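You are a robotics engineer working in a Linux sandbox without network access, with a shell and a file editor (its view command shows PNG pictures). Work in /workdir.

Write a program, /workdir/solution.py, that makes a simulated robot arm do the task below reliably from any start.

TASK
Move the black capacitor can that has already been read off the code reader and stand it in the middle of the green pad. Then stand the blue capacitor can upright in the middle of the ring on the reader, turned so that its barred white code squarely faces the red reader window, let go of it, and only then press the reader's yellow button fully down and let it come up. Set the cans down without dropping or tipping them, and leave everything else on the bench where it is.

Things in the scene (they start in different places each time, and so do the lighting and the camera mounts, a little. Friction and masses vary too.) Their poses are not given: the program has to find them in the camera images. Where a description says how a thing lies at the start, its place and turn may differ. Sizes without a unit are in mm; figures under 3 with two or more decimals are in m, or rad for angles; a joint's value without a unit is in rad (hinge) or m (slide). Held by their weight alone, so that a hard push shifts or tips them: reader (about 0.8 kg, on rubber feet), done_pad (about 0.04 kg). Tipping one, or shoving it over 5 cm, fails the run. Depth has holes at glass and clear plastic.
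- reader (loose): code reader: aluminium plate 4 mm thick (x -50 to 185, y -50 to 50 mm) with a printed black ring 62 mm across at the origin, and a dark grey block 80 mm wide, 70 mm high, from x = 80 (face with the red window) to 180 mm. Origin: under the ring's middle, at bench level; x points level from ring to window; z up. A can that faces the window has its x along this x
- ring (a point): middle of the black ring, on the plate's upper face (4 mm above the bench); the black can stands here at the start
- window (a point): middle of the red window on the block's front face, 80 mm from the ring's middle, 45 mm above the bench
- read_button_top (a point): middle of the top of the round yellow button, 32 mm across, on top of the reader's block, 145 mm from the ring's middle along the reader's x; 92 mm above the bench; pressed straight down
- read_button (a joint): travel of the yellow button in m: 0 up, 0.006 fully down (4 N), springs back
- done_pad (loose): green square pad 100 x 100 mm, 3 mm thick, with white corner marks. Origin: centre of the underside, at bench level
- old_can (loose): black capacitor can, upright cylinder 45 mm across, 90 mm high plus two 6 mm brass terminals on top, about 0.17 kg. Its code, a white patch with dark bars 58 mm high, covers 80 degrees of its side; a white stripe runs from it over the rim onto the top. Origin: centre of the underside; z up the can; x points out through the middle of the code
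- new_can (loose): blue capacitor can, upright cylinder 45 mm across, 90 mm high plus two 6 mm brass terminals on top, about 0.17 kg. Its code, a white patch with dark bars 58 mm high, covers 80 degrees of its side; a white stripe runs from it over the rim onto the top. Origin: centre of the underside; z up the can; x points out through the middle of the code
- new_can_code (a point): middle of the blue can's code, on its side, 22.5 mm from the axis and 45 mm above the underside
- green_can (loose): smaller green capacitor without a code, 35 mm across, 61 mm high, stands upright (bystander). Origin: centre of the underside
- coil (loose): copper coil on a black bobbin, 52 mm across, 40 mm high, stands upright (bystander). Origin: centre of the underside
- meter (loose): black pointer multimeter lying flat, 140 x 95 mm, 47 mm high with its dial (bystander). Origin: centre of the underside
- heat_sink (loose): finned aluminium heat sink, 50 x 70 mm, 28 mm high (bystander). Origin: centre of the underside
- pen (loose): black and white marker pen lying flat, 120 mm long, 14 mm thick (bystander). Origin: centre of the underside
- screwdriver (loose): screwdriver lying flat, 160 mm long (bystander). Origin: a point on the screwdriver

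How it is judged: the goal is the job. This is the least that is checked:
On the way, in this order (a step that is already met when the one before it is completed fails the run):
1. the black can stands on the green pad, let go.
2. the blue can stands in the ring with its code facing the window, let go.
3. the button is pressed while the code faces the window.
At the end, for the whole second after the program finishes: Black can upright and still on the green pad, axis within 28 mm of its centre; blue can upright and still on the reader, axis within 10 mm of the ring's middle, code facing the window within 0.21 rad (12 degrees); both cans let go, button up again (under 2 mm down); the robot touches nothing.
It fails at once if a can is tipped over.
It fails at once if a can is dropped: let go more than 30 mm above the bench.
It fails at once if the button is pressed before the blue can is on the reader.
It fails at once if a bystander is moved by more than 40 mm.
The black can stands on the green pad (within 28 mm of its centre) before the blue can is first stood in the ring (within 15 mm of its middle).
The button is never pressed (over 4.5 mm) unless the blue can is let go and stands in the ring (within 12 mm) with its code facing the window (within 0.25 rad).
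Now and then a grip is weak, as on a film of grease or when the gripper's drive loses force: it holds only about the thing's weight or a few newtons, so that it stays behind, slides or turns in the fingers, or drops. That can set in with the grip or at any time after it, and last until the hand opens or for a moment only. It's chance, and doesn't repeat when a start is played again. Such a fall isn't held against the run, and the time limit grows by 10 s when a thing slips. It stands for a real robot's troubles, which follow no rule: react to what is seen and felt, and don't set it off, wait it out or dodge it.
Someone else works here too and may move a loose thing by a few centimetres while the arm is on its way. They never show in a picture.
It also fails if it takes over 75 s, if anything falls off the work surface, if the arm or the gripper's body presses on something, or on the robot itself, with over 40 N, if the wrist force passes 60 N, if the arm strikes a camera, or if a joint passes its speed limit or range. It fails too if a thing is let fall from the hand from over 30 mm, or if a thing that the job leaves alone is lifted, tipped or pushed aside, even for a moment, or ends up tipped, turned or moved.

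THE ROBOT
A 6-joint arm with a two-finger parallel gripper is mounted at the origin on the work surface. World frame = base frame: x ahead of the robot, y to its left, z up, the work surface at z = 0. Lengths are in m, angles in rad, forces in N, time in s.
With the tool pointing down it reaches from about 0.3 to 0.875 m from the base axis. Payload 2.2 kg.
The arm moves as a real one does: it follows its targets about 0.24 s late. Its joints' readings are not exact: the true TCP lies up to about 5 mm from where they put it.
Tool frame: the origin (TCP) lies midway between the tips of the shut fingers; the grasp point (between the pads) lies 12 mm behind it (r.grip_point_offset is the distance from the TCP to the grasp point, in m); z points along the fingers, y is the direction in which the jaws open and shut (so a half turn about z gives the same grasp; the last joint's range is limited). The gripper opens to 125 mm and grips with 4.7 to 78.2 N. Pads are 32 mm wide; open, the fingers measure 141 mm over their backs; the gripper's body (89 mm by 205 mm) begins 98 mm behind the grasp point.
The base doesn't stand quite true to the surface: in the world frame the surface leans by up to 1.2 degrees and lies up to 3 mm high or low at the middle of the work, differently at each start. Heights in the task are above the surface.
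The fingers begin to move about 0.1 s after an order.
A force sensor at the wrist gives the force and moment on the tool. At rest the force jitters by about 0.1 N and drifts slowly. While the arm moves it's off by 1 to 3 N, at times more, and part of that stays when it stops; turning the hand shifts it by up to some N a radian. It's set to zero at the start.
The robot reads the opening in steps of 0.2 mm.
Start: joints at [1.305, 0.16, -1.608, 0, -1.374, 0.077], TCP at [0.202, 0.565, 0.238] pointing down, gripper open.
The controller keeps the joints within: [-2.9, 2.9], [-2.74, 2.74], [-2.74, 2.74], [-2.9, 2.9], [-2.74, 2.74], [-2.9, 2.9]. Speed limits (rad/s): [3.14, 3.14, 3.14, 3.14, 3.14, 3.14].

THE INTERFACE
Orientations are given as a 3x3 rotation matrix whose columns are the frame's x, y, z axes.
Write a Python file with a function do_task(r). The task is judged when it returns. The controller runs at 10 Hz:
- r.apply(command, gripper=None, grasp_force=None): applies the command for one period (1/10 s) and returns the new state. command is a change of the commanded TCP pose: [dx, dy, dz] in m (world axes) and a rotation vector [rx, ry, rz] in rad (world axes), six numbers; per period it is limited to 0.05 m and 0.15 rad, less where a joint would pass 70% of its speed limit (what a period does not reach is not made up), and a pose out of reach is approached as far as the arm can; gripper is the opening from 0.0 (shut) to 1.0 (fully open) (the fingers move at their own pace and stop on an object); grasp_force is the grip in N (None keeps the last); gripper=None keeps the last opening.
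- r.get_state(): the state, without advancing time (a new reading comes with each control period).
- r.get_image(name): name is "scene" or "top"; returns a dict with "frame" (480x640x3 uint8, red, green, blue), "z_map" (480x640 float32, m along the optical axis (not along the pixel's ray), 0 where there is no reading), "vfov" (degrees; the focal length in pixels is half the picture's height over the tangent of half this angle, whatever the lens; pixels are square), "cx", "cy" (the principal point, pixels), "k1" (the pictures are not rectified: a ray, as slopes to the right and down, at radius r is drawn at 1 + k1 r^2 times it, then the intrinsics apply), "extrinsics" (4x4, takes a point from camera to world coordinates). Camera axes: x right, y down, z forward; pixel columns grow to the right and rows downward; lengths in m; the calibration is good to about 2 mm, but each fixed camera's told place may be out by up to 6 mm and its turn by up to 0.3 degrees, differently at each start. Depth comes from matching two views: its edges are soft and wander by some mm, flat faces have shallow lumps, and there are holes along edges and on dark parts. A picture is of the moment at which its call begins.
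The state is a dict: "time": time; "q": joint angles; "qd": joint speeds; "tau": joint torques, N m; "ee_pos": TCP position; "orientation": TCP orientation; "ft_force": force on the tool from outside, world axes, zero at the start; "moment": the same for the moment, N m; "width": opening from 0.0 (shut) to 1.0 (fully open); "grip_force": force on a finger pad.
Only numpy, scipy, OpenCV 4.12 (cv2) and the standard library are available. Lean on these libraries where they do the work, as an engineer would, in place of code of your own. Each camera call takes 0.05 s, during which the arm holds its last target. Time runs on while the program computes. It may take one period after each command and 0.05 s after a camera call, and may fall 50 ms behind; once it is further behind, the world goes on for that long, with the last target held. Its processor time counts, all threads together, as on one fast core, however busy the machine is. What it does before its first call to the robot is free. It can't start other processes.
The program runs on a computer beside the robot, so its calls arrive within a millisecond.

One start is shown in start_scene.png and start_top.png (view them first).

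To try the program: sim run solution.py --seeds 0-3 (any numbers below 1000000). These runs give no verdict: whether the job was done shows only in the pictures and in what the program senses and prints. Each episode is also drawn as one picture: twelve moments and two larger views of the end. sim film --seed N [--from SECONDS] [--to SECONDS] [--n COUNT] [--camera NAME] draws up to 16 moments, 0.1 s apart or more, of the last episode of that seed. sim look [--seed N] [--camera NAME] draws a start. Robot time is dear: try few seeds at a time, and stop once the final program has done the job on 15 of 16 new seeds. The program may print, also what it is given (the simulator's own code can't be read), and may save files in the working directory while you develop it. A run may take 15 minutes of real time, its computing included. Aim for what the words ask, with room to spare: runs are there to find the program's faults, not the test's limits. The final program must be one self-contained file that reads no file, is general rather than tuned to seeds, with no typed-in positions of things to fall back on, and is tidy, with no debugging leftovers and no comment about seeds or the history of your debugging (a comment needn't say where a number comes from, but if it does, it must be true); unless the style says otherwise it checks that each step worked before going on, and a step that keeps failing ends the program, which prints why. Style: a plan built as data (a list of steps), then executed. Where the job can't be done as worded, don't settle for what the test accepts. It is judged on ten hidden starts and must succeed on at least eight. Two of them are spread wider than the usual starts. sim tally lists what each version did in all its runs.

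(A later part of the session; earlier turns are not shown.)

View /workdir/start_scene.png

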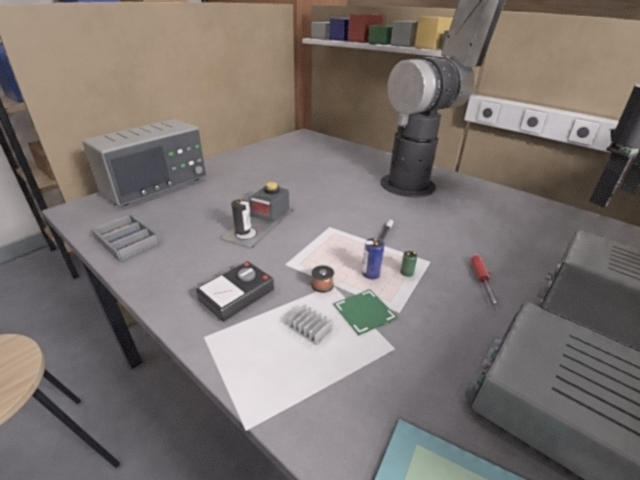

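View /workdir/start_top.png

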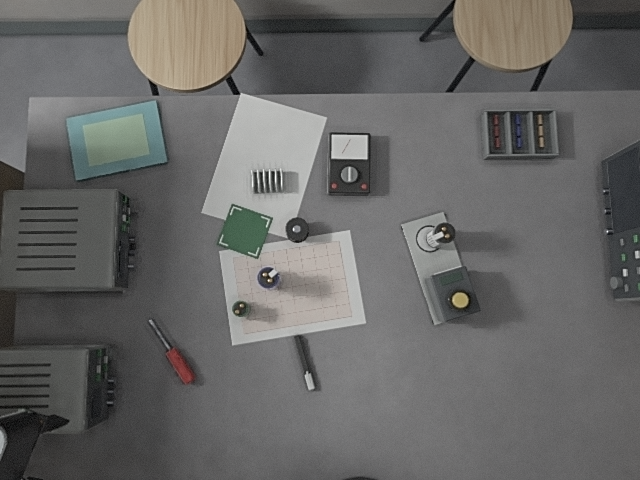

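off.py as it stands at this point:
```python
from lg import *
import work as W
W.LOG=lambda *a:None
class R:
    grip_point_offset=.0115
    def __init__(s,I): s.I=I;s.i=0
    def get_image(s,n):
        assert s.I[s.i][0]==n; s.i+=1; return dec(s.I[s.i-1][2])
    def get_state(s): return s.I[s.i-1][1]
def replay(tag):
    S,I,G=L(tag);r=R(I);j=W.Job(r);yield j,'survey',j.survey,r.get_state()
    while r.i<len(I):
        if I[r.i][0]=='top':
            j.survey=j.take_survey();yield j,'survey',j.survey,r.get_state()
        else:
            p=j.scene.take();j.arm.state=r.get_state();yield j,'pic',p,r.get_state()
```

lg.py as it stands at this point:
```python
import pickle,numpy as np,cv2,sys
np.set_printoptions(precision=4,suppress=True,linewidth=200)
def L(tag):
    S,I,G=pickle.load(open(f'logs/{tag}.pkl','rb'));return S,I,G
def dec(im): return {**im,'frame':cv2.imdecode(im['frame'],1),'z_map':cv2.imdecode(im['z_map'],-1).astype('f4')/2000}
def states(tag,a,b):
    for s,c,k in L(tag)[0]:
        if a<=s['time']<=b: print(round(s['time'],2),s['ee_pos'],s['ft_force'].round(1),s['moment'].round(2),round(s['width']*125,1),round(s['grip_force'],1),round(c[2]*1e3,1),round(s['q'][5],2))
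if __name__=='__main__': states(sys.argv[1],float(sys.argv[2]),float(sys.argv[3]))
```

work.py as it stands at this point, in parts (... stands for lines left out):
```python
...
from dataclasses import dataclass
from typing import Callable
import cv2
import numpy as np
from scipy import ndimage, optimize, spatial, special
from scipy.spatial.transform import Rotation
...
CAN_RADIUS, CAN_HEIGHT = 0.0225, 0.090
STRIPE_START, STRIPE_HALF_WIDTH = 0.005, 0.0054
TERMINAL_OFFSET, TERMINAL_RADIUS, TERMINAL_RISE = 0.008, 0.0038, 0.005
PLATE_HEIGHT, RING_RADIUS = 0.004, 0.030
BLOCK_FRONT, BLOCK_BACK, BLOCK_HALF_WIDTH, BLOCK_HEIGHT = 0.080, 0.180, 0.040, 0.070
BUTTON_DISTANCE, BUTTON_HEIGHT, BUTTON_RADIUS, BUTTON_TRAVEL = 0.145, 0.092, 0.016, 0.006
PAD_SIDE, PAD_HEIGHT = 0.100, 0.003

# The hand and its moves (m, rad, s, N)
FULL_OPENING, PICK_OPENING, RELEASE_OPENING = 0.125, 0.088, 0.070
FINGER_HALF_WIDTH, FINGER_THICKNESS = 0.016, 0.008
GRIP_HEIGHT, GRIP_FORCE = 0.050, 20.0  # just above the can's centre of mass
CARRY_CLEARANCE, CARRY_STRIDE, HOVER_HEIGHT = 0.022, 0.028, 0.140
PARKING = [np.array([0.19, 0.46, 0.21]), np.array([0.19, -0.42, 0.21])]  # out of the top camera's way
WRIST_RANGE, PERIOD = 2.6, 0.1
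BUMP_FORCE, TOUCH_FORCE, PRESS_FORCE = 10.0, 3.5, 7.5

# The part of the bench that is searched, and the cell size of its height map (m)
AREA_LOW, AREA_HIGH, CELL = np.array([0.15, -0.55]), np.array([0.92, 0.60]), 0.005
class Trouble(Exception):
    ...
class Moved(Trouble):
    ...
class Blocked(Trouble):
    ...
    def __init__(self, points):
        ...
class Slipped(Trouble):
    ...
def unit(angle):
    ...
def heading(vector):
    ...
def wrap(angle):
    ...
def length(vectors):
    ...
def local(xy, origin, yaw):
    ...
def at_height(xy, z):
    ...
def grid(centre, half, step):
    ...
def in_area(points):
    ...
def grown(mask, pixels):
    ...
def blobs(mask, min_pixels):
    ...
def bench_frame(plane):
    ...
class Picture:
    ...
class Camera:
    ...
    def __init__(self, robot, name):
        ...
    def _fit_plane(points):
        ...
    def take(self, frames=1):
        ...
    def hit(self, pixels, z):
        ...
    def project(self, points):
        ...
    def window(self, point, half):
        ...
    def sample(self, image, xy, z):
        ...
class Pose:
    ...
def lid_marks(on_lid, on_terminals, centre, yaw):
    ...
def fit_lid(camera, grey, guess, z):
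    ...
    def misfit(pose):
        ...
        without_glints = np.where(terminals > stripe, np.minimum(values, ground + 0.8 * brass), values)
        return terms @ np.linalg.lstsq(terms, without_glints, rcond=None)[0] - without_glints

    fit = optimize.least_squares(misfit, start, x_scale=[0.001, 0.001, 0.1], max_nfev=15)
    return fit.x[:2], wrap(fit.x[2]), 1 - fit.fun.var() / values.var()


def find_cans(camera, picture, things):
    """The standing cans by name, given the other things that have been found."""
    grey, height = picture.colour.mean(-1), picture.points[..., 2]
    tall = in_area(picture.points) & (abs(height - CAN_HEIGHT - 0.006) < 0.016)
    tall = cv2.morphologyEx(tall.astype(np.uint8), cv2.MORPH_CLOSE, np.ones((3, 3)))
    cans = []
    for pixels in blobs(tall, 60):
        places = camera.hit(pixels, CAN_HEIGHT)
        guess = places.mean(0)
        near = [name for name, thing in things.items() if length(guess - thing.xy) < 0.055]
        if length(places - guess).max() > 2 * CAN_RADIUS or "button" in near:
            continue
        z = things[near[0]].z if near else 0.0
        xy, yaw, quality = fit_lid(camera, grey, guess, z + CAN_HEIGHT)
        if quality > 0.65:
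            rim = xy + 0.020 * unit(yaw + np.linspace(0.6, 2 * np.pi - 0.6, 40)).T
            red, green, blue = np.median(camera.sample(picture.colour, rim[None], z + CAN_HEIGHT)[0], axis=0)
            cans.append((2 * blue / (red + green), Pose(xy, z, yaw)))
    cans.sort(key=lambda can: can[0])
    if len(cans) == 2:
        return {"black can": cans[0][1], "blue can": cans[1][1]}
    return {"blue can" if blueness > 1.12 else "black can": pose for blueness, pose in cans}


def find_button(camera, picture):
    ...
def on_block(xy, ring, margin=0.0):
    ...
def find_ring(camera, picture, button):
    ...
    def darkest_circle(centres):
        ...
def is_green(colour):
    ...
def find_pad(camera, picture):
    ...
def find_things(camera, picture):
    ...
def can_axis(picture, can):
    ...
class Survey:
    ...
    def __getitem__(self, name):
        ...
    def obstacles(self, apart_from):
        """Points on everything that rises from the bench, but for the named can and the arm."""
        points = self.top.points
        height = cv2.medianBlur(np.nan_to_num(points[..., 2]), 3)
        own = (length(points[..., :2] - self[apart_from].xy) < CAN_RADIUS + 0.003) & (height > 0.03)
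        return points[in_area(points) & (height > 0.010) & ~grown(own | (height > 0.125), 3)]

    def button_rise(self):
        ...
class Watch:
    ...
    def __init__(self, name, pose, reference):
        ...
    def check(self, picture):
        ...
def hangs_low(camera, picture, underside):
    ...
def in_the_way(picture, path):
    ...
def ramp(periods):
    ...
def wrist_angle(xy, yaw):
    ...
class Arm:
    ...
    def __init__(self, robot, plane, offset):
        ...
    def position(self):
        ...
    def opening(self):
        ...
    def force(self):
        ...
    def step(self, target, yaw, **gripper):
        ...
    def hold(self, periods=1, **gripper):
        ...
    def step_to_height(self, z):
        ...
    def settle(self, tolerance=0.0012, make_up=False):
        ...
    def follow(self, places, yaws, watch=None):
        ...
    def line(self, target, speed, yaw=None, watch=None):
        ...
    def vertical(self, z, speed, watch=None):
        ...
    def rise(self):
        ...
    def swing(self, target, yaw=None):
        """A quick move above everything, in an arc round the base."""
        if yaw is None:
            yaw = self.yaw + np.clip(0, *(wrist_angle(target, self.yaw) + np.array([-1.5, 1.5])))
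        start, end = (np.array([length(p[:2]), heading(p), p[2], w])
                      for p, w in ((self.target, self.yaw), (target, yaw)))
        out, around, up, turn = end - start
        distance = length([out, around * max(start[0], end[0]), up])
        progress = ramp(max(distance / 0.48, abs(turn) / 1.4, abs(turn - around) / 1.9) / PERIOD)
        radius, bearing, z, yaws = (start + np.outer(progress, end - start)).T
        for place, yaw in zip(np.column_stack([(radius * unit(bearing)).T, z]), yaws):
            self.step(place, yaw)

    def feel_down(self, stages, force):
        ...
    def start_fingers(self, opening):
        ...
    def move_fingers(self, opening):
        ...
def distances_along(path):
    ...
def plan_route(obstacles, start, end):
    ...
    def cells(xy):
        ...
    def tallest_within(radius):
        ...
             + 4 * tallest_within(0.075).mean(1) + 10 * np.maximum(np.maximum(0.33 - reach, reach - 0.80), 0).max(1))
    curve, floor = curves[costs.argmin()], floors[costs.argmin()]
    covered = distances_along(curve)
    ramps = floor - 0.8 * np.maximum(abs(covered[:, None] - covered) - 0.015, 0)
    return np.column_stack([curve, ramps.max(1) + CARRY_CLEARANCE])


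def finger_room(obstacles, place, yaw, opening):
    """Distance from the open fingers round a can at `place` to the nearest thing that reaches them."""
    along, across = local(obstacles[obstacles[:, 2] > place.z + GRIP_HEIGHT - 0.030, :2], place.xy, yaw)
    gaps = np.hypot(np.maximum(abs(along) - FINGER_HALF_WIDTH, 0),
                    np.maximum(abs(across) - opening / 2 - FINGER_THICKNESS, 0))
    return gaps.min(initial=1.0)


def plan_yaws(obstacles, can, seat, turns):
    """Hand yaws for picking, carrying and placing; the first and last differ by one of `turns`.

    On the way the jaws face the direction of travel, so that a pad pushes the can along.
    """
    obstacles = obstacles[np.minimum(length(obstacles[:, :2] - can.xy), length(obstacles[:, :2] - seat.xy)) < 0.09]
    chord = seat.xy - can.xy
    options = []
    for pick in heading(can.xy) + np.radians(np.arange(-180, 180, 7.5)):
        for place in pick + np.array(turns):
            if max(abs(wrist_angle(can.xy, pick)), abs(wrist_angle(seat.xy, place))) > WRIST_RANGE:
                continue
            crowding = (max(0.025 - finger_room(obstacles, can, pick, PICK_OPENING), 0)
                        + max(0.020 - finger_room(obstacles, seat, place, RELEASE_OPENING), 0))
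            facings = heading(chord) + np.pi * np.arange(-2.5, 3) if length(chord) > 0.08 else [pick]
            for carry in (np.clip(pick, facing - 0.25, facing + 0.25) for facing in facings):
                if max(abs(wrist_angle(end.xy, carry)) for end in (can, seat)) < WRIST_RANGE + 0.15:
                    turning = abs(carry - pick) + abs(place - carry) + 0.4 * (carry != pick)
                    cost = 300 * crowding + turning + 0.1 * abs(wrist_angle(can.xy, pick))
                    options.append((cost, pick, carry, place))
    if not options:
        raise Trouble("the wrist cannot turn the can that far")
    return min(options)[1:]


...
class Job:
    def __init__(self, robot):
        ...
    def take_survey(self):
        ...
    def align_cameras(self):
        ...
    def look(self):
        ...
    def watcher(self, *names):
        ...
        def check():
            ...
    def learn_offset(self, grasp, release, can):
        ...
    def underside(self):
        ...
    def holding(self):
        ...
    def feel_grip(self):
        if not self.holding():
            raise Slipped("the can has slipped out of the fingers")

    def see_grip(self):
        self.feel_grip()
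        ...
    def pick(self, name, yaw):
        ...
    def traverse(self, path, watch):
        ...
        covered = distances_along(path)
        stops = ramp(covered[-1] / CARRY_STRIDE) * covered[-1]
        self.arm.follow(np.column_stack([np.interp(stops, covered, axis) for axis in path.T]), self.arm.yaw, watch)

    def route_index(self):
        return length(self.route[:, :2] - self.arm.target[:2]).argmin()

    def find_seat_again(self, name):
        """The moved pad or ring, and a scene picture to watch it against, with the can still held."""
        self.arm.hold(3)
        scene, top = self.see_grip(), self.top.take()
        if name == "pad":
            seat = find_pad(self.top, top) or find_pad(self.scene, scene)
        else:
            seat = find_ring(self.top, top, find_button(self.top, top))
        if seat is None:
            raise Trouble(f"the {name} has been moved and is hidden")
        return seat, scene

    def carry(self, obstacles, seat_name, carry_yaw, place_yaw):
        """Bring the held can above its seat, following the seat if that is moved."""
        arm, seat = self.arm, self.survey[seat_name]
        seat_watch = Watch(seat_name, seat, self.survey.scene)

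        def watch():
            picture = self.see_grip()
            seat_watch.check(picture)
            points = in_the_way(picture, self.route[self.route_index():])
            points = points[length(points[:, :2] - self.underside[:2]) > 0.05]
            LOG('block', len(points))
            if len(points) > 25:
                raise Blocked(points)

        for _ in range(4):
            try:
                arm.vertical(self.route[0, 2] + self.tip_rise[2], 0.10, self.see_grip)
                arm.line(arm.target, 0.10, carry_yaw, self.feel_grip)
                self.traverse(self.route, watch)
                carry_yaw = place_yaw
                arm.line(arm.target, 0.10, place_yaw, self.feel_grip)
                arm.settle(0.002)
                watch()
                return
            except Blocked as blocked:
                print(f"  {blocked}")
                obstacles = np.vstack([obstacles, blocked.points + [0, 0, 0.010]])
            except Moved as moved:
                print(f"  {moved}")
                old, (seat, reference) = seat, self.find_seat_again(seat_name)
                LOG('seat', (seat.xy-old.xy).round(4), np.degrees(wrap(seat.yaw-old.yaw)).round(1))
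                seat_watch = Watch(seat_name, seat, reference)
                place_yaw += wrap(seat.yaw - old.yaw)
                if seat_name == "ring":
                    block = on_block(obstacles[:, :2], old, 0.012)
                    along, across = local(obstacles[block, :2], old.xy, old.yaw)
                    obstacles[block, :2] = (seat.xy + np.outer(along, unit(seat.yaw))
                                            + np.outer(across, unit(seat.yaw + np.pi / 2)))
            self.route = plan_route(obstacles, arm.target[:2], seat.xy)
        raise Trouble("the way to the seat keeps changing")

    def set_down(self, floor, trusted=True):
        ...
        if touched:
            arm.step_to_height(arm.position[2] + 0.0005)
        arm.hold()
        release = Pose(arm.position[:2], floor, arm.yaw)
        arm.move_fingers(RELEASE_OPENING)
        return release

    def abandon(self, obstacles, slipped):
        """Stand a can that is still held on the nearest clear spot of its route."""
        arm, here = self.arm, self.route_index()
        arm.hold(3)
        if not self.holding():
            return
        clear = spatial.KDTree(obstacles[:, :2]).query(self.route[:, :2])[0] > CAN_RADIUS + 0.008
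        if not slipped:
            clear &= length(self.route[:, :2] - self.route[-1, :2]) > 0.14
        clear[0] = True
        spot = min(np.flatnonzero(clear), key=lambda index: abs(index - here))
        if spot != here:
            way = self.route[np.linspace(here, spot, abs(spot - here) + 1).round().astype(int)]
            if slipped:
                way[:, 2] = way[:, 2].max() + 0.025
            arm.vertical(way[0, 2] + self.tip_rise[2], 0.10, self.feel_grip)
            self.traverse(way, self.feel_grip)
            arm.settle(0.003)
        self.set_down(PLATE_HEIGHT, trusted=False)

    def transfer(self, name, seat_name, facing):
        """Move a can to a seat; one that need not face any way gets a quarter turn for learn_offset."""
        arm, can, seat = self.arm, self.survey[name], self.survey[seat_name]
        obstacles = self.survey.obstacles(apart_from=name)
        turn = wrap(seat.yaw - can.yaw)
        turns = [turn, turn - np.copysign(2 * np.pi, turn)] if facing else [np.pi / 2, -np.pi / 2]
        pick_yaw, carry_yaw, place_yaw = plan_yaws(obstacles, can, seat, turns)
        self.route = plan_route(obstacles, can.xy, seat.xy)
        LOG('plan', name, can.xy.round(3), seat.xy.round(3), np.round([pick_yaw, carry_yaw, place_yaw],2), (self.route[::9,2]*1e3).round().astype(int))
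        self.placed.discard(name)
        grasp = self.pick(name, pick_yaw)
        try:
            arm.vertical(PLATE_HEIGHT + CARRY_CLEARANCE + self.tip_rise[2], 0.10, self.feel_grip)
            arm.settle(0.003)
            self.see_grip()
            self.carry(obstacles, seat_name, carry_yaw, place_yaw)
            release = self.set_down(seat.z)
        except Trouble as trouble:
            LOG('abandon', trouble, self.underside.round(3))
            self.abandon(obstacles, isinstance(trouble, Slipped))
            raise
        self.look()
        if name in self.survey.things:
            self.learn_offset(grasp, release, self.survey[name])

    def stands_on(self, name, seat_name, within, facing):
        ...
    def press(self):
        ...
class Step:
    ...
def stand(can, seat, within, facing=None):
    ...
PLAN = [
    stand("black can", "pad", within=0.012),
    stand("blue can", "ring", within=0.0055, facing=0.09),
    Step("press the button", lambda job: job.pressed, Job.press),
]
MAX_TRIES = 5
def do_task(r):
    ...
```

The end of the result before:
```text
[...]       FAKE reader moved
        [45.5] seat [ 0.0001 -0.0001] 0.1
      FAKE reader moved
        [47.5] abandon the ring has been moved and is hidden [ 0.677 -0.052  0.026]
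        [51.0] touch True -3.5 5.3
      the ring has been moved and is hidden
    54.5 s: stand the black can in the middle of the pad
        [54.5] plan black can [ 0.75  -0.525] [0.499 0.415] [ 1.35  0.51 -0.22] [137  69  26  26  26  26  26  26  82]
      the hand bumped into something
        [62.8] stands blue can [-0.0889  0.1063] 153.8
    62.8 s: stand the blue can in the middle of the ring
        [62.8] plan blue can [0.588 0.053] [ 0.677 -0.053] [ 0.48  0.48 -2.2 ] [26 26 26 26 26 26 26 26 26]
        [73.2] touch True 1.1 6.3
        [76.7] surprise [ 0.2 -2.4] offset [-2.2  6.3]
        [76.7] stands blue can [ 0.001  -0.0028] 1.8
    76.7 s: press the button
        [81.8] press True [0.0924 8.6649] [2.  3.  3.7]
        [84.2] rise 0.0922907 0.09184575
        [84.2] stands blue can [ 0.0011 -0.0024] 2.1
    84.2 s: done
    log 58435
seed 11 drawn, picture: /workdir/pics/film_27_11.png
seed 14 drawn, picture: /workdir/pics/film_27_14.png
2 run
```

```bash
cd /workdir; cat > f.py <<'E'
from off import *
S,I,G=L('58435');r=R(I);j=W.Job(r)
k=[i for i,x in enumerate(I) if x[0]=='top' and 53<x[1]['time']<55][0];r.i=k
fl=W.fit_lid
def f(c,g,guess,z):
    o=fl(c,g,guess,z);print(o);return o
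W.fit_lid=f
s=j.take_survey();print(s.things)
h=cv2.applyColorMap(np.clip((np.nan_to_num(s.top.points[...,2])+.02)/.14*255,0,255).astype('u1'),cv2.COLORMAP_TURBO)
c=s.top.colour.astype('u1')[...,::-1].copy();cv2.circle(c,tuple(j.top.project(np.array([.75,-.525,.09])).astype(int)),15,(0,0,255))
cv2.imwrite('t.png',np.hstack([c,h]))
E
python3 f.py; python3 lg.py 58435 33 37 | head -40;  python3 lg.py 33539 35.7 37.8
```

View /workdir/t.png

```text
Traceback (most recent call last):
  File "/workdir/f.py", line 2, in <module>
    S,I,G=L('58435');r=R(I);j=W.Job(r)
          ~^^^^^^^^^
  File "/workdir/lg.py", line 4, in L
    S,I,G=pickle.load(open(f'logs/{tag}.pkl','rb'));return S,I,G
          ~~~~~~~~~~~^^^^^^^^^^^^^^^^^^^^^^^^^^^^^^
ModuleNotFoundError: No module named 'program'
Traceback (most recent call last):
  File "/workdir/lg.py", line 9, in <module>
    if __name__=='__main__': states(sys.argv[1],float(sys.argv[2]),float(sys.argv[3]))
                             ~~~~~~^^^^^^^^^^^^^^^^^^^^^^^^^^^^^^^^^^^^^^^^^^^^^^^^^^^
  File "/workdir/lg.py", line 7, in states
    for s,c,k in L(tag)[0]:
                 ~^^^^^
  File "/workdir/lg.py", line 4, in L
    S,I,G=pickle.load(open(f'logs/{tag}.pkl','rb'));return S,I,G
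          ~~~~~~~~~~~^^^^^^^^^^^^^^^^^^^^^^^^^^^^^^
ModuleNotFoundError: No module named 'program'
Traceback (most recent call last):
  File "/workdir/lg.py", line 9, in <module>
    if __name__=='__main__': states(sys.argv[1],float(sys.argv[2]),float(sys.argv[3]))
                             ~~~~~~^^^^^^^^^^^^^^^^^^^^^^^^^^^^^^^^^^^^^^^^^^^^^^^^^^^
  File "/workdir/lg.py", line 7, in states
    for s,c,k in L(tag)[0]:
                 ~^^^^^
  File "/workdir/lg.py", line 4, in L
    S,I,G=pickle.load(open(f'logs/{tag}.pkl','rb'));return S,I,G
          ~~~~~~~~~~~^^^^^^^^^^^^^^^^^^^^^^^^^^^^^^
ModuleNotFoundError: No module named 'program'
```

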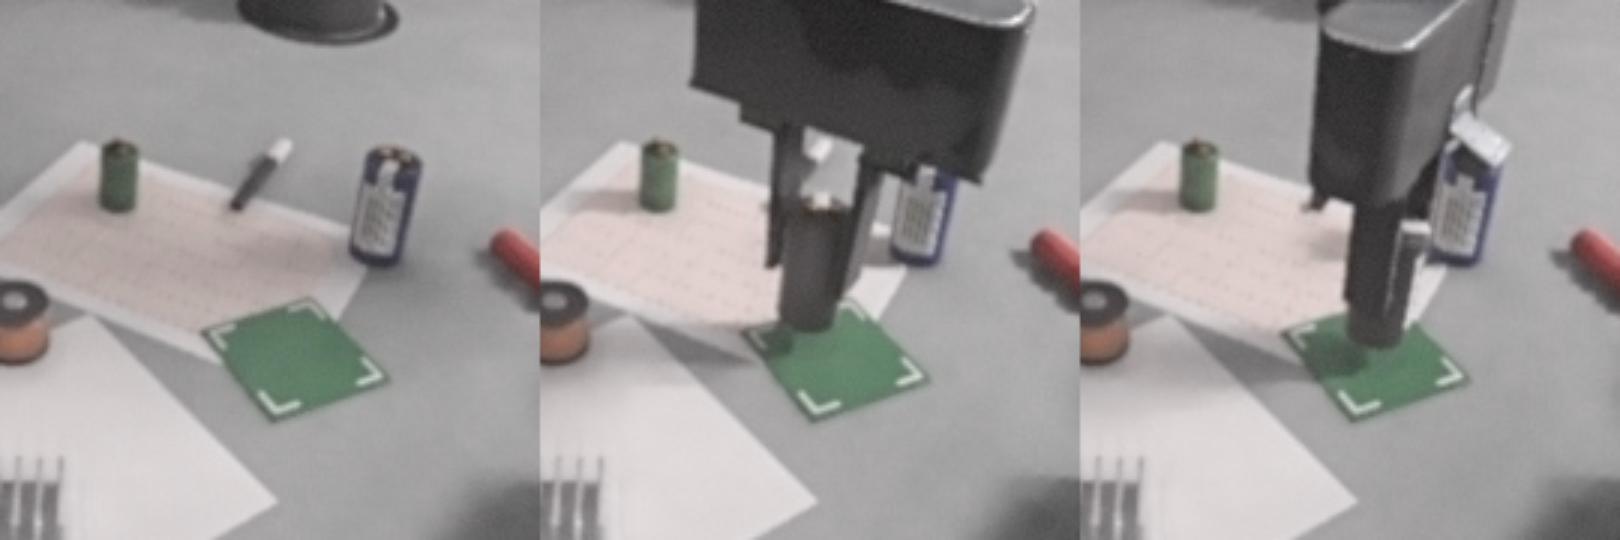

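```bash
cd /workdir; cat > program.py <<'E'
class Trouble(Exception):pass
class Slipped(Trouble):pass
class Moved(Trouble):pass
E
python3 f.py; python3 lg.py 58435 33 37 | head -40;  python3 lg.py 33539 35.7 37.8
```

View /workdir/t.png

```text
(array([ 0.7489, -0.524 ]), np.float64(3.1257643407359144), np.float64(0.6861185382698671))
(array([ 0.6525, -0.5492]), np.float64(3.044004932819874), np.float64(0.4316744955744508))
(array([0.5883, 0.0529]), np.float64(-0.17051477515043523), np.float64(0.9406050350733834))
(array([0.4964, 0.4185]), np.float64(-1.1354786696108867), np.float64(0.9362514528635433))
{'ring': Pose(xy=array([ 0.6772, -0.0532]), z=0.004, yaw=np.float64(-2.8562692901103492)), 'pad': Pose(xy=array([0.4985, 0.4145]), z=0.003, yaw=0.0), 'button': Pose(xy=array([ 0.5382, -0.094 ]), z=0.092, yaw=0.0), 'black can': Pose(xy=array([ 0.7489, -0.524 ]), z=0.0, yaw=np.float64(3.1257643407359144)), 'blue can': Pose(xy=array([0.5883, 0.0529]), z=0.0, yaw=np.float64(-0.17051477515043523))}
33.06 [0.5374 0.1629 0.0354] [ 0.1  0.4 -0.1] [-0.    0.02 -0.  ] 44.4 20.0 0.0 -0.05
33.16 [0.5374 0.1629 0.0354] [ 0.1  0.2 -0. ] [-0.02 -0.02 -0.01] 44.4 11.1 2.2 -0.05
33.26 [0.5374 0.1629 0.0354] [ 0.2  0.3 -0.8] [-0.04 -0.02 -0.  ] 44.4 8.2 6.5 -0.05
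33.36 [0.536  0.1624 0.0368] [-0.9 -0.3 -2.3] [-0.01 -0.01 -0.  ] 44.4 8.2 8.7 -0.05
33.46 [0.535 0.162 0.042] [-0.4  0.7 -1.7] [-0.01  0.05 -0.  ] 44.4 8.2 6.5 -0.05
33.56 [0.5364 0.1625 0.0498] [-0.5  0.6 -0.9] [0.01 0.02 0.  ] 44.4 8.2 2.2 -0.05
33.66 [0.5375 0.1629 0.0562] [0.3 0.3 0.2] [ 0.02  0.01 -0.  ] 44.4 8.2 0.0 -0.05
33.76 [0.5375 0.1629 0.0591] [ 0.5  0.4 -0.7] [ 0.03 -0.01 -0.01] 44.4 8.2 0.0 -0.05
33.91 [0.537  0.1627 0.0604] [-0.2 -0.2 -0.9] [ 0.01 -0.03 -0.  ] 44.4 8.2 0.0 -0.05
34.01 [0.5369 0.1626 0.0607] [-0.   0.1 -0.7] [ 0.01 -0.03  0.  ] 44.4 8.2 0.0 -0.05
34.11 [0.5369 0.1626 0.0609] [-0.3  0.  -0.7] [ 0.01 -0.01  0.01] 44.4 8.2 0.0 -0.05
34.21 [0.5369 0.1626 0.061 ] [-0.4  0.1 -0.8] [-0.01  0.01 -0.  ] 44.4 8.2 0.0 -0.05
34.31 [0.537  0.1627 0.0611] [-0.4  0.1 -0.8] [-0.01  0.02  0.01] 44.4 8.2 -2.2 -0.05
34.41 [0.5369 0.1627 0.0611] [-0.2 -0.  -0.4] [-0.    0.03  0.01] 44.4 8.2 -2.2 -0.05
34.51 [0.5376 0.1629 0.0608] [-0.3 -0.5  2. ] [-0.03  0.1   0.  ] 44.4 8.2 -2.2 -0.05
34.61 [0.5384 0.1632 0.059 ] [-0.5 -0.2  0.8] [0.   0.05 0.01] 44.4 8.2 -2.2 -0.05
34.71 [0.5388 0.1634 0.0568] [ 0.4 -0.4  0.9] [ 0.02 -0.03  0.01] 44.4 8.2 -2.2 -0.05
34.81 [0.5381 0.163  0.0539] [ 0.2 -0.3  0.7] [-0.06 -0.04 -0.  ] 44.4 8.2 -2.2 -0.05
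34.91 [0.5376 0.1628 0.0513] [0.4 0.1 1.4] [-0.1  -0.06  0.  ] 44.4 8.2 -1.2 -0.05
35.01 [0.5374 0.1627 0.0492] [-0.2 -0.1  0.4] [-0.11 -0.06 -0.  ] 44.4 8.2 -1.2 -0.05
35.11 [0.5373 0.1627 0.0476] [ 0.  -0.4  0.7] [-0.11 -0.06 -0.01] 44.4 8.2 -1.2 -0.05
35.21 [0.5373 0.1628 0.0462] [ 0.2 -0.4  0.5] [-0.11 -0.06  0.  ] 44.4 8.2 -1.2 -0.05
35.31 [0.5373 0.1628 0.045 ] [0.5 0.2 0.6] [-0.12 -0.05 -0.  ] 44.4 8.2 -1.2 -0.05
35.41 [0.5373 0.1628 0.0437] [ 0.5 -0.3  1.1] [-0.12 -0.06  0.01] 44.4 8.2 -1.2 -0.05
35.51 [0.5373 0.1628 0.0425] [ 0.3 -0.1  1. ] [-0.13 -0.06  0.  ] 44.4 8.2 -1.2 -0.05
35.61 [0.5373 0.1628 0.0413] [ 0.1 -0.4  1.1] [-0.12 -0.06  0.  ] 44.4 8.2 -1.2 -0.05
35.71 [0.5373 0.1628 0.0401] [ 0.9 -0.1  1.4] [-0.12 -0.05 -0.  ] 44.4 8.2 -1.2 -0.05
35.81 [0.5373 0.1628 0.0388] [ 0.3 -0.5  0.9] [-0.12 -0.06 -0.  ] 44.4 8.2 -1.2 -0.05
35.91 [0.5373 0.1628 0.0376] [-0.4 -0.7  0.6] [-0.12 -0.07 -0.  ] 44.4 8.2 -1.2 -0.05
36.01 [0.5373 0.1629 0.0364] [ 0.1 -0.1  0.8] [-0.12 -0.05 -0.  ] 44.4 8.2 -1.2 -0.05
36.11 [0.5373 0.1629 0.0352] [ 0.  -0.   0.6] [-0.13 -0.06 -0.01] 44.4 8.2 -1.2 -0.05
36.21 [0.5373 0.1629 0.034 ] [ 0.4 -0.3  0.8] [-0.13 -0.05 -0.01] 44.4 8.2 -1.2 -0.05
36.31 [0.5373 0.1629 0.0328] [0.6 0.4 1.1] [-0.12 -0.06 -0.01] 44.4 8.2 0.0 -0.05
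36.41 [0.5372 0.1628 0.0319] [0.4 0.3 0.8] [-0.11 -0.06 -0.01] 44.4 8.2 0.0 -0.05
36.51 [0.5372 0.1628 0.0316] [ 0.2 -0.   0.5] [-0.12 -0.04 -0.  ] 44.4 8.2 0.0 -0.05
36.61 [0.5372 0.1629 0.0314] [ 0.1 -0.1  0.7] [-0.13 -0.03 -0.01] 44.4 8.2 0.0 -0.05
36.71 [0.5373 0.1629 0.0314] [ 0.2 -0.2  0.4] [-0.13 -0.03 -0.01] 44.4 8.2 0.0 -0.05
36.81 [0.537  0.163  0.0311] [-0.2  0.4 -0.2] [-0.02  0.    0.  ] 61.2 0.0 0.0 -0.05
36.91 [0.5371 0.163  0.0312] [-0.   0.4 -0.3] [-0.02 -0.   -0.01] 68.9 0.0 0.0 -0.05
35.78 [0.5077 0.1777 0.0349] [-0.4  0.1  0.2] [-0.02  0.02  0.  ] 44.3 20.0 0.0 -0.17
35.88 [0.5077 0.1777 0.0349] [-0.3  0.2  0.4] [-0.02  0.03  0.  ] 44.3 14.6 2.2 -0.17
35.98 [0.5077 0.1777 0.0349] [-0.3  0.1 -0.1] [-0.03  0.02  0.01] 44.4 12.4 6.5 -0.17
36.08 [0.5062 0.1771 0.0362] [-0.5 -1.3 -1.8] [-0.04  0.02 -0.  ] 44.4 12.4 8.7 -0.17
36.18 [0.5054 0.1767 0.0414] [-1.7 -0.7 -2. ] [-0.04  0.05  0.  ] 44.4 12.4 6.5 -0.17
36.28 [0.5068 0.1773 0.0492] [ 0.6  0.4 -1.6] [-0.04  0.02  0.  ] 44.4 12.4 2.2 -0.17
36.38 [0.508  0.1778 0.0556] [ 0.3  0.3 -1.3] [-0.02 -0.01  0.  ] 44.4 12.4 0.0 -0.17
36.48 [0.5079 0.1778 0.0586] [-0.5 -0.5 -1. ] [-0.02 -0.01 -0.  ] 44.4 12.4 0.0 -0.17
36.63 [0.5074 0.1775 0.0598] [-0.  -0.3 -1.4] [-0.03 -0.01  0.  ] 44.4 12.4 0.0 -0.17
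36.73 [0.5074 0.1775 0.0602] [-0.1 -0.3 -1.3] [-0.02 -0.01 -0.  ] 44.4 12.4 0.0 -0.17
36.83 [0.5074 0.1775 0.0604] [-0.  -0.6 -1.9] [-0.03  0.    0.  ] 44.4 12.4 0.0 -0.17
36.93 [0.5074 0.1775 0.0605] [-0.4 -0.4 -1.7] [-0.03  0.01  0.01] 44.4 12.4 0.0 -0.17
37.03 [0.5075 0.1776 0.0606] [-0.3 -0.4 -1.9] [-0.03  0.03  0.  ] 44.4 12.4 -2.2 -0.17
37.13 [0.5075 0.1776 0.0606] [-0.4 -0.3 -1.6] [-0.03  0.02  0.01] 44.4 12.4 -2.2 -0.17
37.23 [0.5081 0.1778 0.0603] [-0.9 -0.5  1.1] [-0.06  0.15  0.01] 44.4 12.4 -2.2 -0.17
37.33 [0.5089 0.1783 0.0586] [-0.5  0.1  1.2] [0.07 0.14 0.01] 44.4 12.4 -2.2 -0.17
37.43 [0.5092 0.1785 0.0563] [0.  0.7 1.9] [0.11 0.05 0.01] 44.4 12.4 -2.2 -0.17
37.53 [0.5086 0.178  0.0535] [-0.5 -0.6  0.4] [-0.02 -0.08 -0.  ] 44.4 12.4 7.0 -0.17
37.63 [0.5077 0.1777 0.0527] [-0.3 -0.1 -1.1] [-0.05  0.03  0.01] 44.4 12.4 0.0 -0.17
37.73 [0.5072 0.1774 0.0537] [-0.5 -1.  -1.7] [-0.06  0.01 -0.01] 44.4 12.4 0.0 -0.17
```

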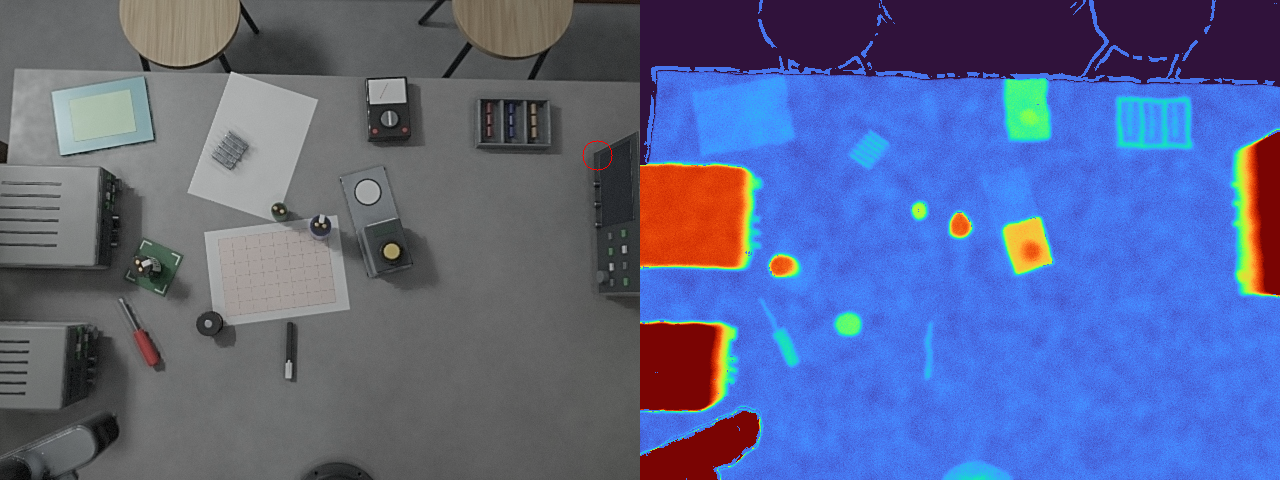

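```bash
cd /workdir; python3 - <<'E'
s=open('work.py').read()
def rep(a,b):
    global s
    assert s.count(a)==1,a
    s=s.replace(a,b)
rep('''def find_cans(camera''','''def is_free_disc(camera, picture, xy, z):
    """Whether there is a level face of a can's size here, with nothing as high close round it."""
    window = camera.window(at_height(xy, z), 24)
    radius, rise = length(camera.hit(window, z) - xy), picture.points[window][..., 2] - z
    face = rise[(radius < 0.015) & np.isfinite(rise)]
    surround = rise[(radius > 0.031) & (radius < 0.040)]
    return np.sum(abs(face) < 0.012) > max(0.85 * len(face), 30) and np.sum(surround > -0.012) < 0.1 * len(surround)


def find_cans(camera''')
rep("if quality > 0.65:","LOG('ring', 'q', quality)\n        if quality > 0.72 and is_free_disc(camera, picture, xy, z + CAN_HEIGHT):")
rep("cans.append((2 * blue / (red + green), Pose(xy, z, yaw)))\n    cans.sort(key=lambda can: can[0])",
    "cans.append((quality, 2 * blue / (red + green), Pose(xy, z, yaw)))\n    cans = sorted(sorted(cans, key=lambda can: -can[0])[:2], key=lambda can: can[1])")
rep('{"black can": cans[0][1], "blue can": cans[1][1]}','{"black can": cans[0][2], "blue can": cans[1][2]}')
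rep("for blueness, pose in cans}","for _, blueness, pose in cans}")
rep("grown(own | (height > 0.125), 3)","grown(own | (height > 0.19), 3)")
rep("FINGER_HALF_WIDTH, FINGER_THICKNESS = 0.016, 0.008\n","FINGER_HALF_WIDTH, FINGER_THICKNESS = 0.016, 0.008\nBODY_HALF_WIDTH, BODY_HALF_LENGTH, BODY_RISE = 0.0445, 0.1025, 0.098\n")
a=s.index("def finger_room");b=s.index("def plan_yaws")
s=s[:a]+'''def hand_room(obstacles, place, yaw, opening):
    """Distance from the open hand, round a can at `place`, to the nearest thing that reaches up to it."""
    parts = [(FINGER_HALF_WIDTH, opening / 2 + FINGER_THICKNESS, GRIP_HEIGHT - 0.030),
             (BODY_HALF_WIDTH, BODY_HALF_LENGTH, GRIP_HEIGHT + BODY_RISE - 0.020)]
    room = 1.0
    for half_width, half_length, lowest in parts:
        along, across = local(obstacles[obstacles[:, 2] > place.z + lowest, :2], place.xy, yaw)
        gaps = np.hypot(np.maximum(abs(along) - half_width, 0), np.maximum(abs(across) - half_length, 0))
        room = gaps.min(initial=room)
    return room


'''+s[b:]
s=s.replace("finger_room","hand_room").replace("length(obstacles[:, :2] - seat.xy)) < 0.09]","length(obstacles[:, :2] - seat.xy)) < 0.14]")
rep('''        radius, bearing, z, yaws = (start + np.outer(progress, end - start)).T
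''','''        radius, bearing, _, yaws = (start + np.outer(progress, end - start)).T
        z = start[2] + up * (1 - (1 - progress) ** 3 if up > 0 else progress ** 3)  # high for as long as can be
''')
rep('''            raise Slipped("the can has slipped out of the fingers")
''','''            raise Slipped("the can has slipped out of the fingers")
        if self.arm.state["grip_force"] < 0.7 * GRIP_FORCE:
            raise Slipped("the grip has gone weak")
''')
a=s.index("    def find_seat_again");b=s.index("    def carry(")
s=s[:a]+'''    def route_back_to(self, index):
        """The stretch of the route from the hand to one of its places."""
        here = self.route_index()
        return self.route[np.linspace(here, index, abs(index - here) + 1).round().astype(int)]

    def find_seat_again(self, name):
        """The moved pad or ring, and a scene picture to watch it against, with the can still held."""
        for stand_off in (0.0, 0.22):
            far_enough = np.flatnonzero(length(self.route[:, :2] - self.route[-1, :2]) >= stand_off)
            index = far_enough.max(initial=0)
            if index < self.route_index():
                self.traverse(self.route_back_to(index), self.see_grip)
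            self.arm.hold(3)
            scene, top = self.see_grip(), self.top.take()
            if name == "pad":
                seat = find_pad(self.top, top) or find_pad(self.scene, scene)
            else:
                seat = find_ring(self.top, top, find_button(self.top, top))
            if seat:
                return seat, scene
        raise Trouble(f"the {name} has been moved and is hidden")

'''.replace("route_back_to","route_to")+s[b:]
a=s.index("    def abandon");b=s.index("    def transfer(")
s=s[:a]+'''    def abandon(self, obstacles):
        """Stand a can that is still in the fingers on the nearest clear spot of its route."""
        arm, here = self.arm, self.route_index()
        arm.hold(2)
        if not self.holding():
            return
        room = spatial.KDTree(obstacles[:, :2]).query(self.route[:, :2])[0]
        clear = np.flatnonzero(room >= min(CAN_RADIUS + 0.006, room.max()))
        spot = clear[abs(clear - here).argmin()]
        if spot != here:
            way = self.route_to(spot)
            way[:, 2] = way[:, 2].max() + 0.020
            arm.vertical(way[0, 2] + self.tip_rise[2], 0.10)
            self.traverse(way, None)
            arm.settle(0.003)
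        if self.holding():
            self.set_down(PAD_HEIGHT, trusted=False)

'''+s[b:]
rep("self.abandon(obstacles, isinstance(trouble, Slipped))","self.abandon(obstacles)")
rep("""            self.see_grip()
            self.carry(obstacles, seat_name, carry_yaw, place_yaw)
            release = self.set_down(seat.z)
        except Trouble as trouble:
            LOG('abandon', trouble, self.underside.round(3))
""","""            self.see_grip()
            self.carry(obstacles, seat_name, carry_yaw, place_yaw)
            release = self.set_down(seat.z)
        except Trouble as trouble:
            LOG('abandon', str(trouble), self.underside.round(3))
""")
open('work.py','w').write(s)
E
cat > g.py <<'E'
from off import *
import glob,os
q=[];W.LOG=lambda *a:q.append(a)
for f in glob.glob('logs/*'):
    tag=os.path.basename(f)[:-4];S,I,G=L(tag);r=R(I);j=W.Job(r);res=[]
    tops=[i for i,x in enumerate(I) if x[0]=='top' and i>1 and I[i+1][0]=='top' and I[i-1][0]!='top']
    for k in tops:
        r.i=k;s=j.take_survey();res.append(len(s.things))
    g=[s['grip_force'] for (s,_,_),(s0,_,_) in zip(S[2:],S) if 42<s['width']*125<47 and 42<s0['width']*125<47]
    o=j.survey.obstacles('blue can');t=o[(o[:,2]>.125)&(o[:,0]>.27)&(o[:,1]>0)]
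    print(tag,res,round(min(g),1),t[:,1].min().round(3),t[:,0].max().round(3),np.percentile(t[:,2],90).round(3))
print(np.sort([a[2] for a in q if a[1]=='q']).round(2));print(np.sort([a[1] for a in q if a[1]!='q']).round(2))
E
python3 g.py; cat work.py harness.txt > dev.py; sim run dev.py --seeds 20-27 | grep -v 'drawn\|rise\|plan'
```

```text
59624 [5, 5, 5, 5] 20.0 0.518 0.381 0.141
seed 20: ran (38.18 s, 0.88 s of it while the program computed)
  peaks (forces smoothed over 0.04 s; joint_speed as a share of its limit): {'wrist_N': 19.76, 'joint_speed': 0.53}; upsets: ['done_pad was moved 26 mm at 1.3 s']
  printed:
        [0.4] stands black can [ 0.0401 -0.4897] -11.3
    0.4 s: stand the black can in the middle of the pad
      the pad has been moved
        [7.0] seat [-0.0214  0.0152] 0.0
        [13.4] touch True 1.4 8.4
        [16.3] stands black can [-0.0005 -0.0047] -101.8
        [16.3] stands blue can [-0.2217  0.3273] -36.7
    16.3 s: stand the blue can in the middle of the ring
        [25.9] touch True 0.3 4.3
        [29.0] stands black can [-0.0004 -0.0047] -101.7
        [29.0] stands blue can [ 0.0004 -0.0008] -0.2
    29.0 s: press the button
        [34.2] press True [0.0879 9.7894] [2.4 3.4]
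        [36.3] stands black can [-0.0004 -0.0047] -101.7
        [36.3] stands blue can [ 0.0004 -0.0008] -0.2
    36.3 s: done
    log 36968
seed 21: ran (41.65 s, 1.0 s of it while the program computed)
  peaks (forces smoothed over 0.04 s; joint_speed as a share of its limit): {'wrist_N': 22.51, 'joint_speed': 0.46}
  printed:
        [0.4] stands black can [ 0.1528 -0.2741] 86.6
    0.4 s: stand the black can in the middle of the pad
        [13.8] touch True -1.5 7.5
        [16.7] stands black can [0.002  0.0008] 176.9
        [16.7] stands blue can [-0.025   0.1561] 123.5
    16.7 s: stand the blue can in the middle of the ring
        [28.2] touch True 1.0 8.4
        [31.7] stands black can [0.002  0.0007] 177.0
        [31.7] stands blue can [-0.0001 -0.0016] -0.5
    31.7 s: press the button
        [37.4] press True [ 0.0888 14.0757] [3.2 3.  3.7]
        [39.9] stands black can [0.002  0.0008] 176.9
        [39.9] stands blue can [-0.     -0.0017] -0.8
    39.9 s: done
    log 96745
seed 22: ran (37.21 s, 1.01 s of it while the program computed)
  peaks (forces smoothed over 0.04 s; joint_speed as a share of its limit): {'wrist_N': 16.64, 'joint_speed': 0.45}
  printed:
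        [0.4] stands black can [-0.0378 -0.4192] -51.9
    0.4 s: stand the black can in the middle of the pad
        [12.8] touch True -0.3 6.2
        [15.7] stands black can [-0.0039 -0.0077] -141.1
        [15.7] stands blue can [0.0025 0.1356] -103.7
    15.7 s: stand the blue can in the middle of the ring
        [25.1] touch True 0.7 3.8
        [28.2] stands black can [-0.0039 -0.0076] -141.1
        [28.2] stands blue can [-0.0015  0.0026] 2.5
    28.2 s: press the button
        [33.2] press True [0.0898 8.366 ] [2.7 3.  4.1]
        [35.3] stands black can [-0.0039 -0.0076] -141.0
        [35.3] stands blue can [-0.0018  0.0028] 2.4
    35.3 s: done
    log 3395
seed 23: ran (40.31 s, 1.11 s of it while the program computed)
  peaks (forces smoothed over 0.04 s; joint_speed as a share of its limit): {'wrist_N': 16.59, 'joint_speed': 0.46}; upsets: ['done_pad was moved 27 mm at 1.6 s']
  printed:
        [0.4] stands black can [ 0.0367 -0.4324] -14.9
    0.4 s: stand the black can in the middle of the pad
      the pad has been moved
        [7.8] seat [0.0211 0.0168] 0.0
        [14.7] touch True -0.4 5.7
        [17.7] stands black can [-0.0011 -0.0054] -103.0
        [17.7] stands blue can [-0.0625  0.3052] -90.3
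    17.7 s: stand the blue can in the middle of the ring
        [28.1] touch True 1.1 5.7
        [31.2] stands black can [-0.0011 -0.0055] -102.9
        [31.2] stands blue can [-0.0021  0.0017] 2.5
    31.2 s: press the button
        [36.2] press True [0.0901 7.9701] [1.9 2.5 3.6]
        [38.3] stands black can [-0.0011 -0.0055] -102.8
        [38.3] stands blue can [-0.002   0.0014] 2.5
    38.3 s: done
    log 396
seed 24: ran (40.09 s, 0.99 s of it while the program computed)
  peaks (forces smoothed over 0.04 s; joint_speed as a share of its limit): {'wrist_N': 22.04, 'joint_speed': 0.45}; upsets: ['done_pad was moved 35 mm at 1.4 s']
  printed:
        [0.3] stands black can [-0.0029 -0.5536] 82.2
    0.3 s: stand the black can in the middle of the pad
      the pad has been moved
        [8.0] seat [-0.0321 -0.0147] 0.0
        [15.3] touch True -0.1 4.0
        [18.4] stands black can [-0.0034  0.0031] -7.1
        [18.4] stands blue can [0.0556 0.2883] 138.1
    18.4 s: stand the blue can in the middle of the ring
        [29.1] touch True 0.3 4.0
        [31.9] stands black can [-0.0034  0.0031] -7.2
        [31.9] stands blue can [-0.0002 -0.0024] 1.9
    31.9 s: press the button
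        [36.4] press True [ 0.093 12.257] [2.1 2.7 3.6]
        [38.2] stands black can [-0.0034  0.0031] -7.2
        [38.2] stands blue can [-0.0004 -0.0024] 2.0
    38.2 s: done
    log 27432
seed 25: ran (41.12 s, 1.22 s of it while the program computed)
  peaks (forces smoothed over 0.04 s; joint_speed as a share of its limit): {'wrist_N': 17.02, 'joint_speed': 0.45}
  printed:
        [0.4] stands black can [-0.0722 -0.5293] -99.7
    0.4 s: stand the black can in the middle of the pad
        [14.0] touch True 1.0 5.3
        [17.0] stands black can [-0.0039 -0.0045] 169.8
        [17.0] stands blue can [0.0201 0.3753] -152.5
    17.0 s: stand the blue can in the middle of the ring
        [29.0] touch True 0.2 8.4
        [32.4] stands black can [-0.004  -0.0045] 169.8
        [32.4] stands blue can [ 0.0026 -0.0023] 2.5
    32.4 s: press the button
        [37.0] press True [0.0949 8.0746] [1.4 3.1 3.7]
        [39.1] stands black can [-0.004  -0.0045] 169.7
        [39.1] stands blue can [ 0.0025 -0.002 ] 2.4
    39.1 s: done
    log 25663
seed 26: ran (37.59 s, 0.99 s of it while the program computed)
  peaks (forces smoothed over 0.04 s; joint_speed as a share of its limit): {'wrist_N': 19.17, 'joint_speed': 0.45}
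  printed:
        [0.4] stands black can [ 0.1161 -0.3373] 12.2
    0.4 s: stand the black can in the middle of the pad
        [12.3] touch True -1.7 7.9
        [15.1] stands black can [-0.0003 -0.0004] -76.7
        [15.1] stands blue can [0.0501 0.3508] -109.4
    15.1 s: stand the blue can in the middle of the ring
        [25.8] touch True 0.6 11.0
        [28.9] stands black can [-0.0003 -0.0004] -76.9
        [28.9] stands blue can [-0.0026  0.0026] -0.5
    28.9 s: press the button
        [33.7] press True [0.0926 8.2185] [2.8 3.4]
        [35.8] stands black can [-0.0003 -0.0005] -76.9
        [35.8] stands blue can [-0.003   0.0029] -0.5
    35.8 s: done
    log 66443
seed 27: ran (39.28 s, 1.12 s of it while the program computed)
  peaks (forces smoothed over 0.04 s; joint_speed as a share of its limit): {'wrist_N': 17.8, 'joint_speed': 0.45}; upsets: ['done_pad was moved 32 mm at 1.4 s']
  printed:
        [0.4] stands black can [ 0.0257 -0.6274] -19.6
    0.4 s: stand the black can in the middle of the pad
      the pad has been moved
        [7.4] seat [-0.0265  0.0192] 0.0
        [14.6] touch True 1.3 4.9
        [17.7] stands black can [0.0041 0.0038] -108.6
        [17.7] stands blue can [-0.1076  0.4139] 14.4
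    17.7 s: stand the blue can in the middle of the ring
        [27.3] touch True 0.2 6.2
        [30.4] stands black can [0.0041 0.0033] -108.5
        [30.4] stands blue can [ 0.0002 -0.0016] 0.1
    30.4 s: press the button
        [35.3] press True [0.0915 7.654 ] [3.  3.4]
        [37.4] stands black can [0.0044 0.0034] -108.6
        [37.4] stands blue can [ 0.0004 -0.0017] 0.2
    37.4 s: done
    log 11340
8 run
Traceback (most recent call last):
  File "/workdir/g.py", line 8, in <module>
    r.i=k;s=j.take_survey();res.append(len(s.things))
            ~~~~~~~~~~~~~^^
  File "/workdir/work.py", line 651, in take_survey
    top, scene = self.top.take(frames=2), self.scene.take(frames=2)
                                          ~~~~~~~~~~~~~~~^^^^^^^^^^
  File "/workdir/work.py", line 158, in take
    images = [self.robot.get_image(self.name) for _ in range(frames)]
              ~~~~~~~~~~~~~~~~~~~~^^^^^^^^^^^
  File "/workdir/off.py", line 8, in get_image
    assert s.I[s.i][0]==n; s.i+=1; return dec(s.I[s.i-1][2])
           ^^^^^^^^^^^^^^
AssertionError
```

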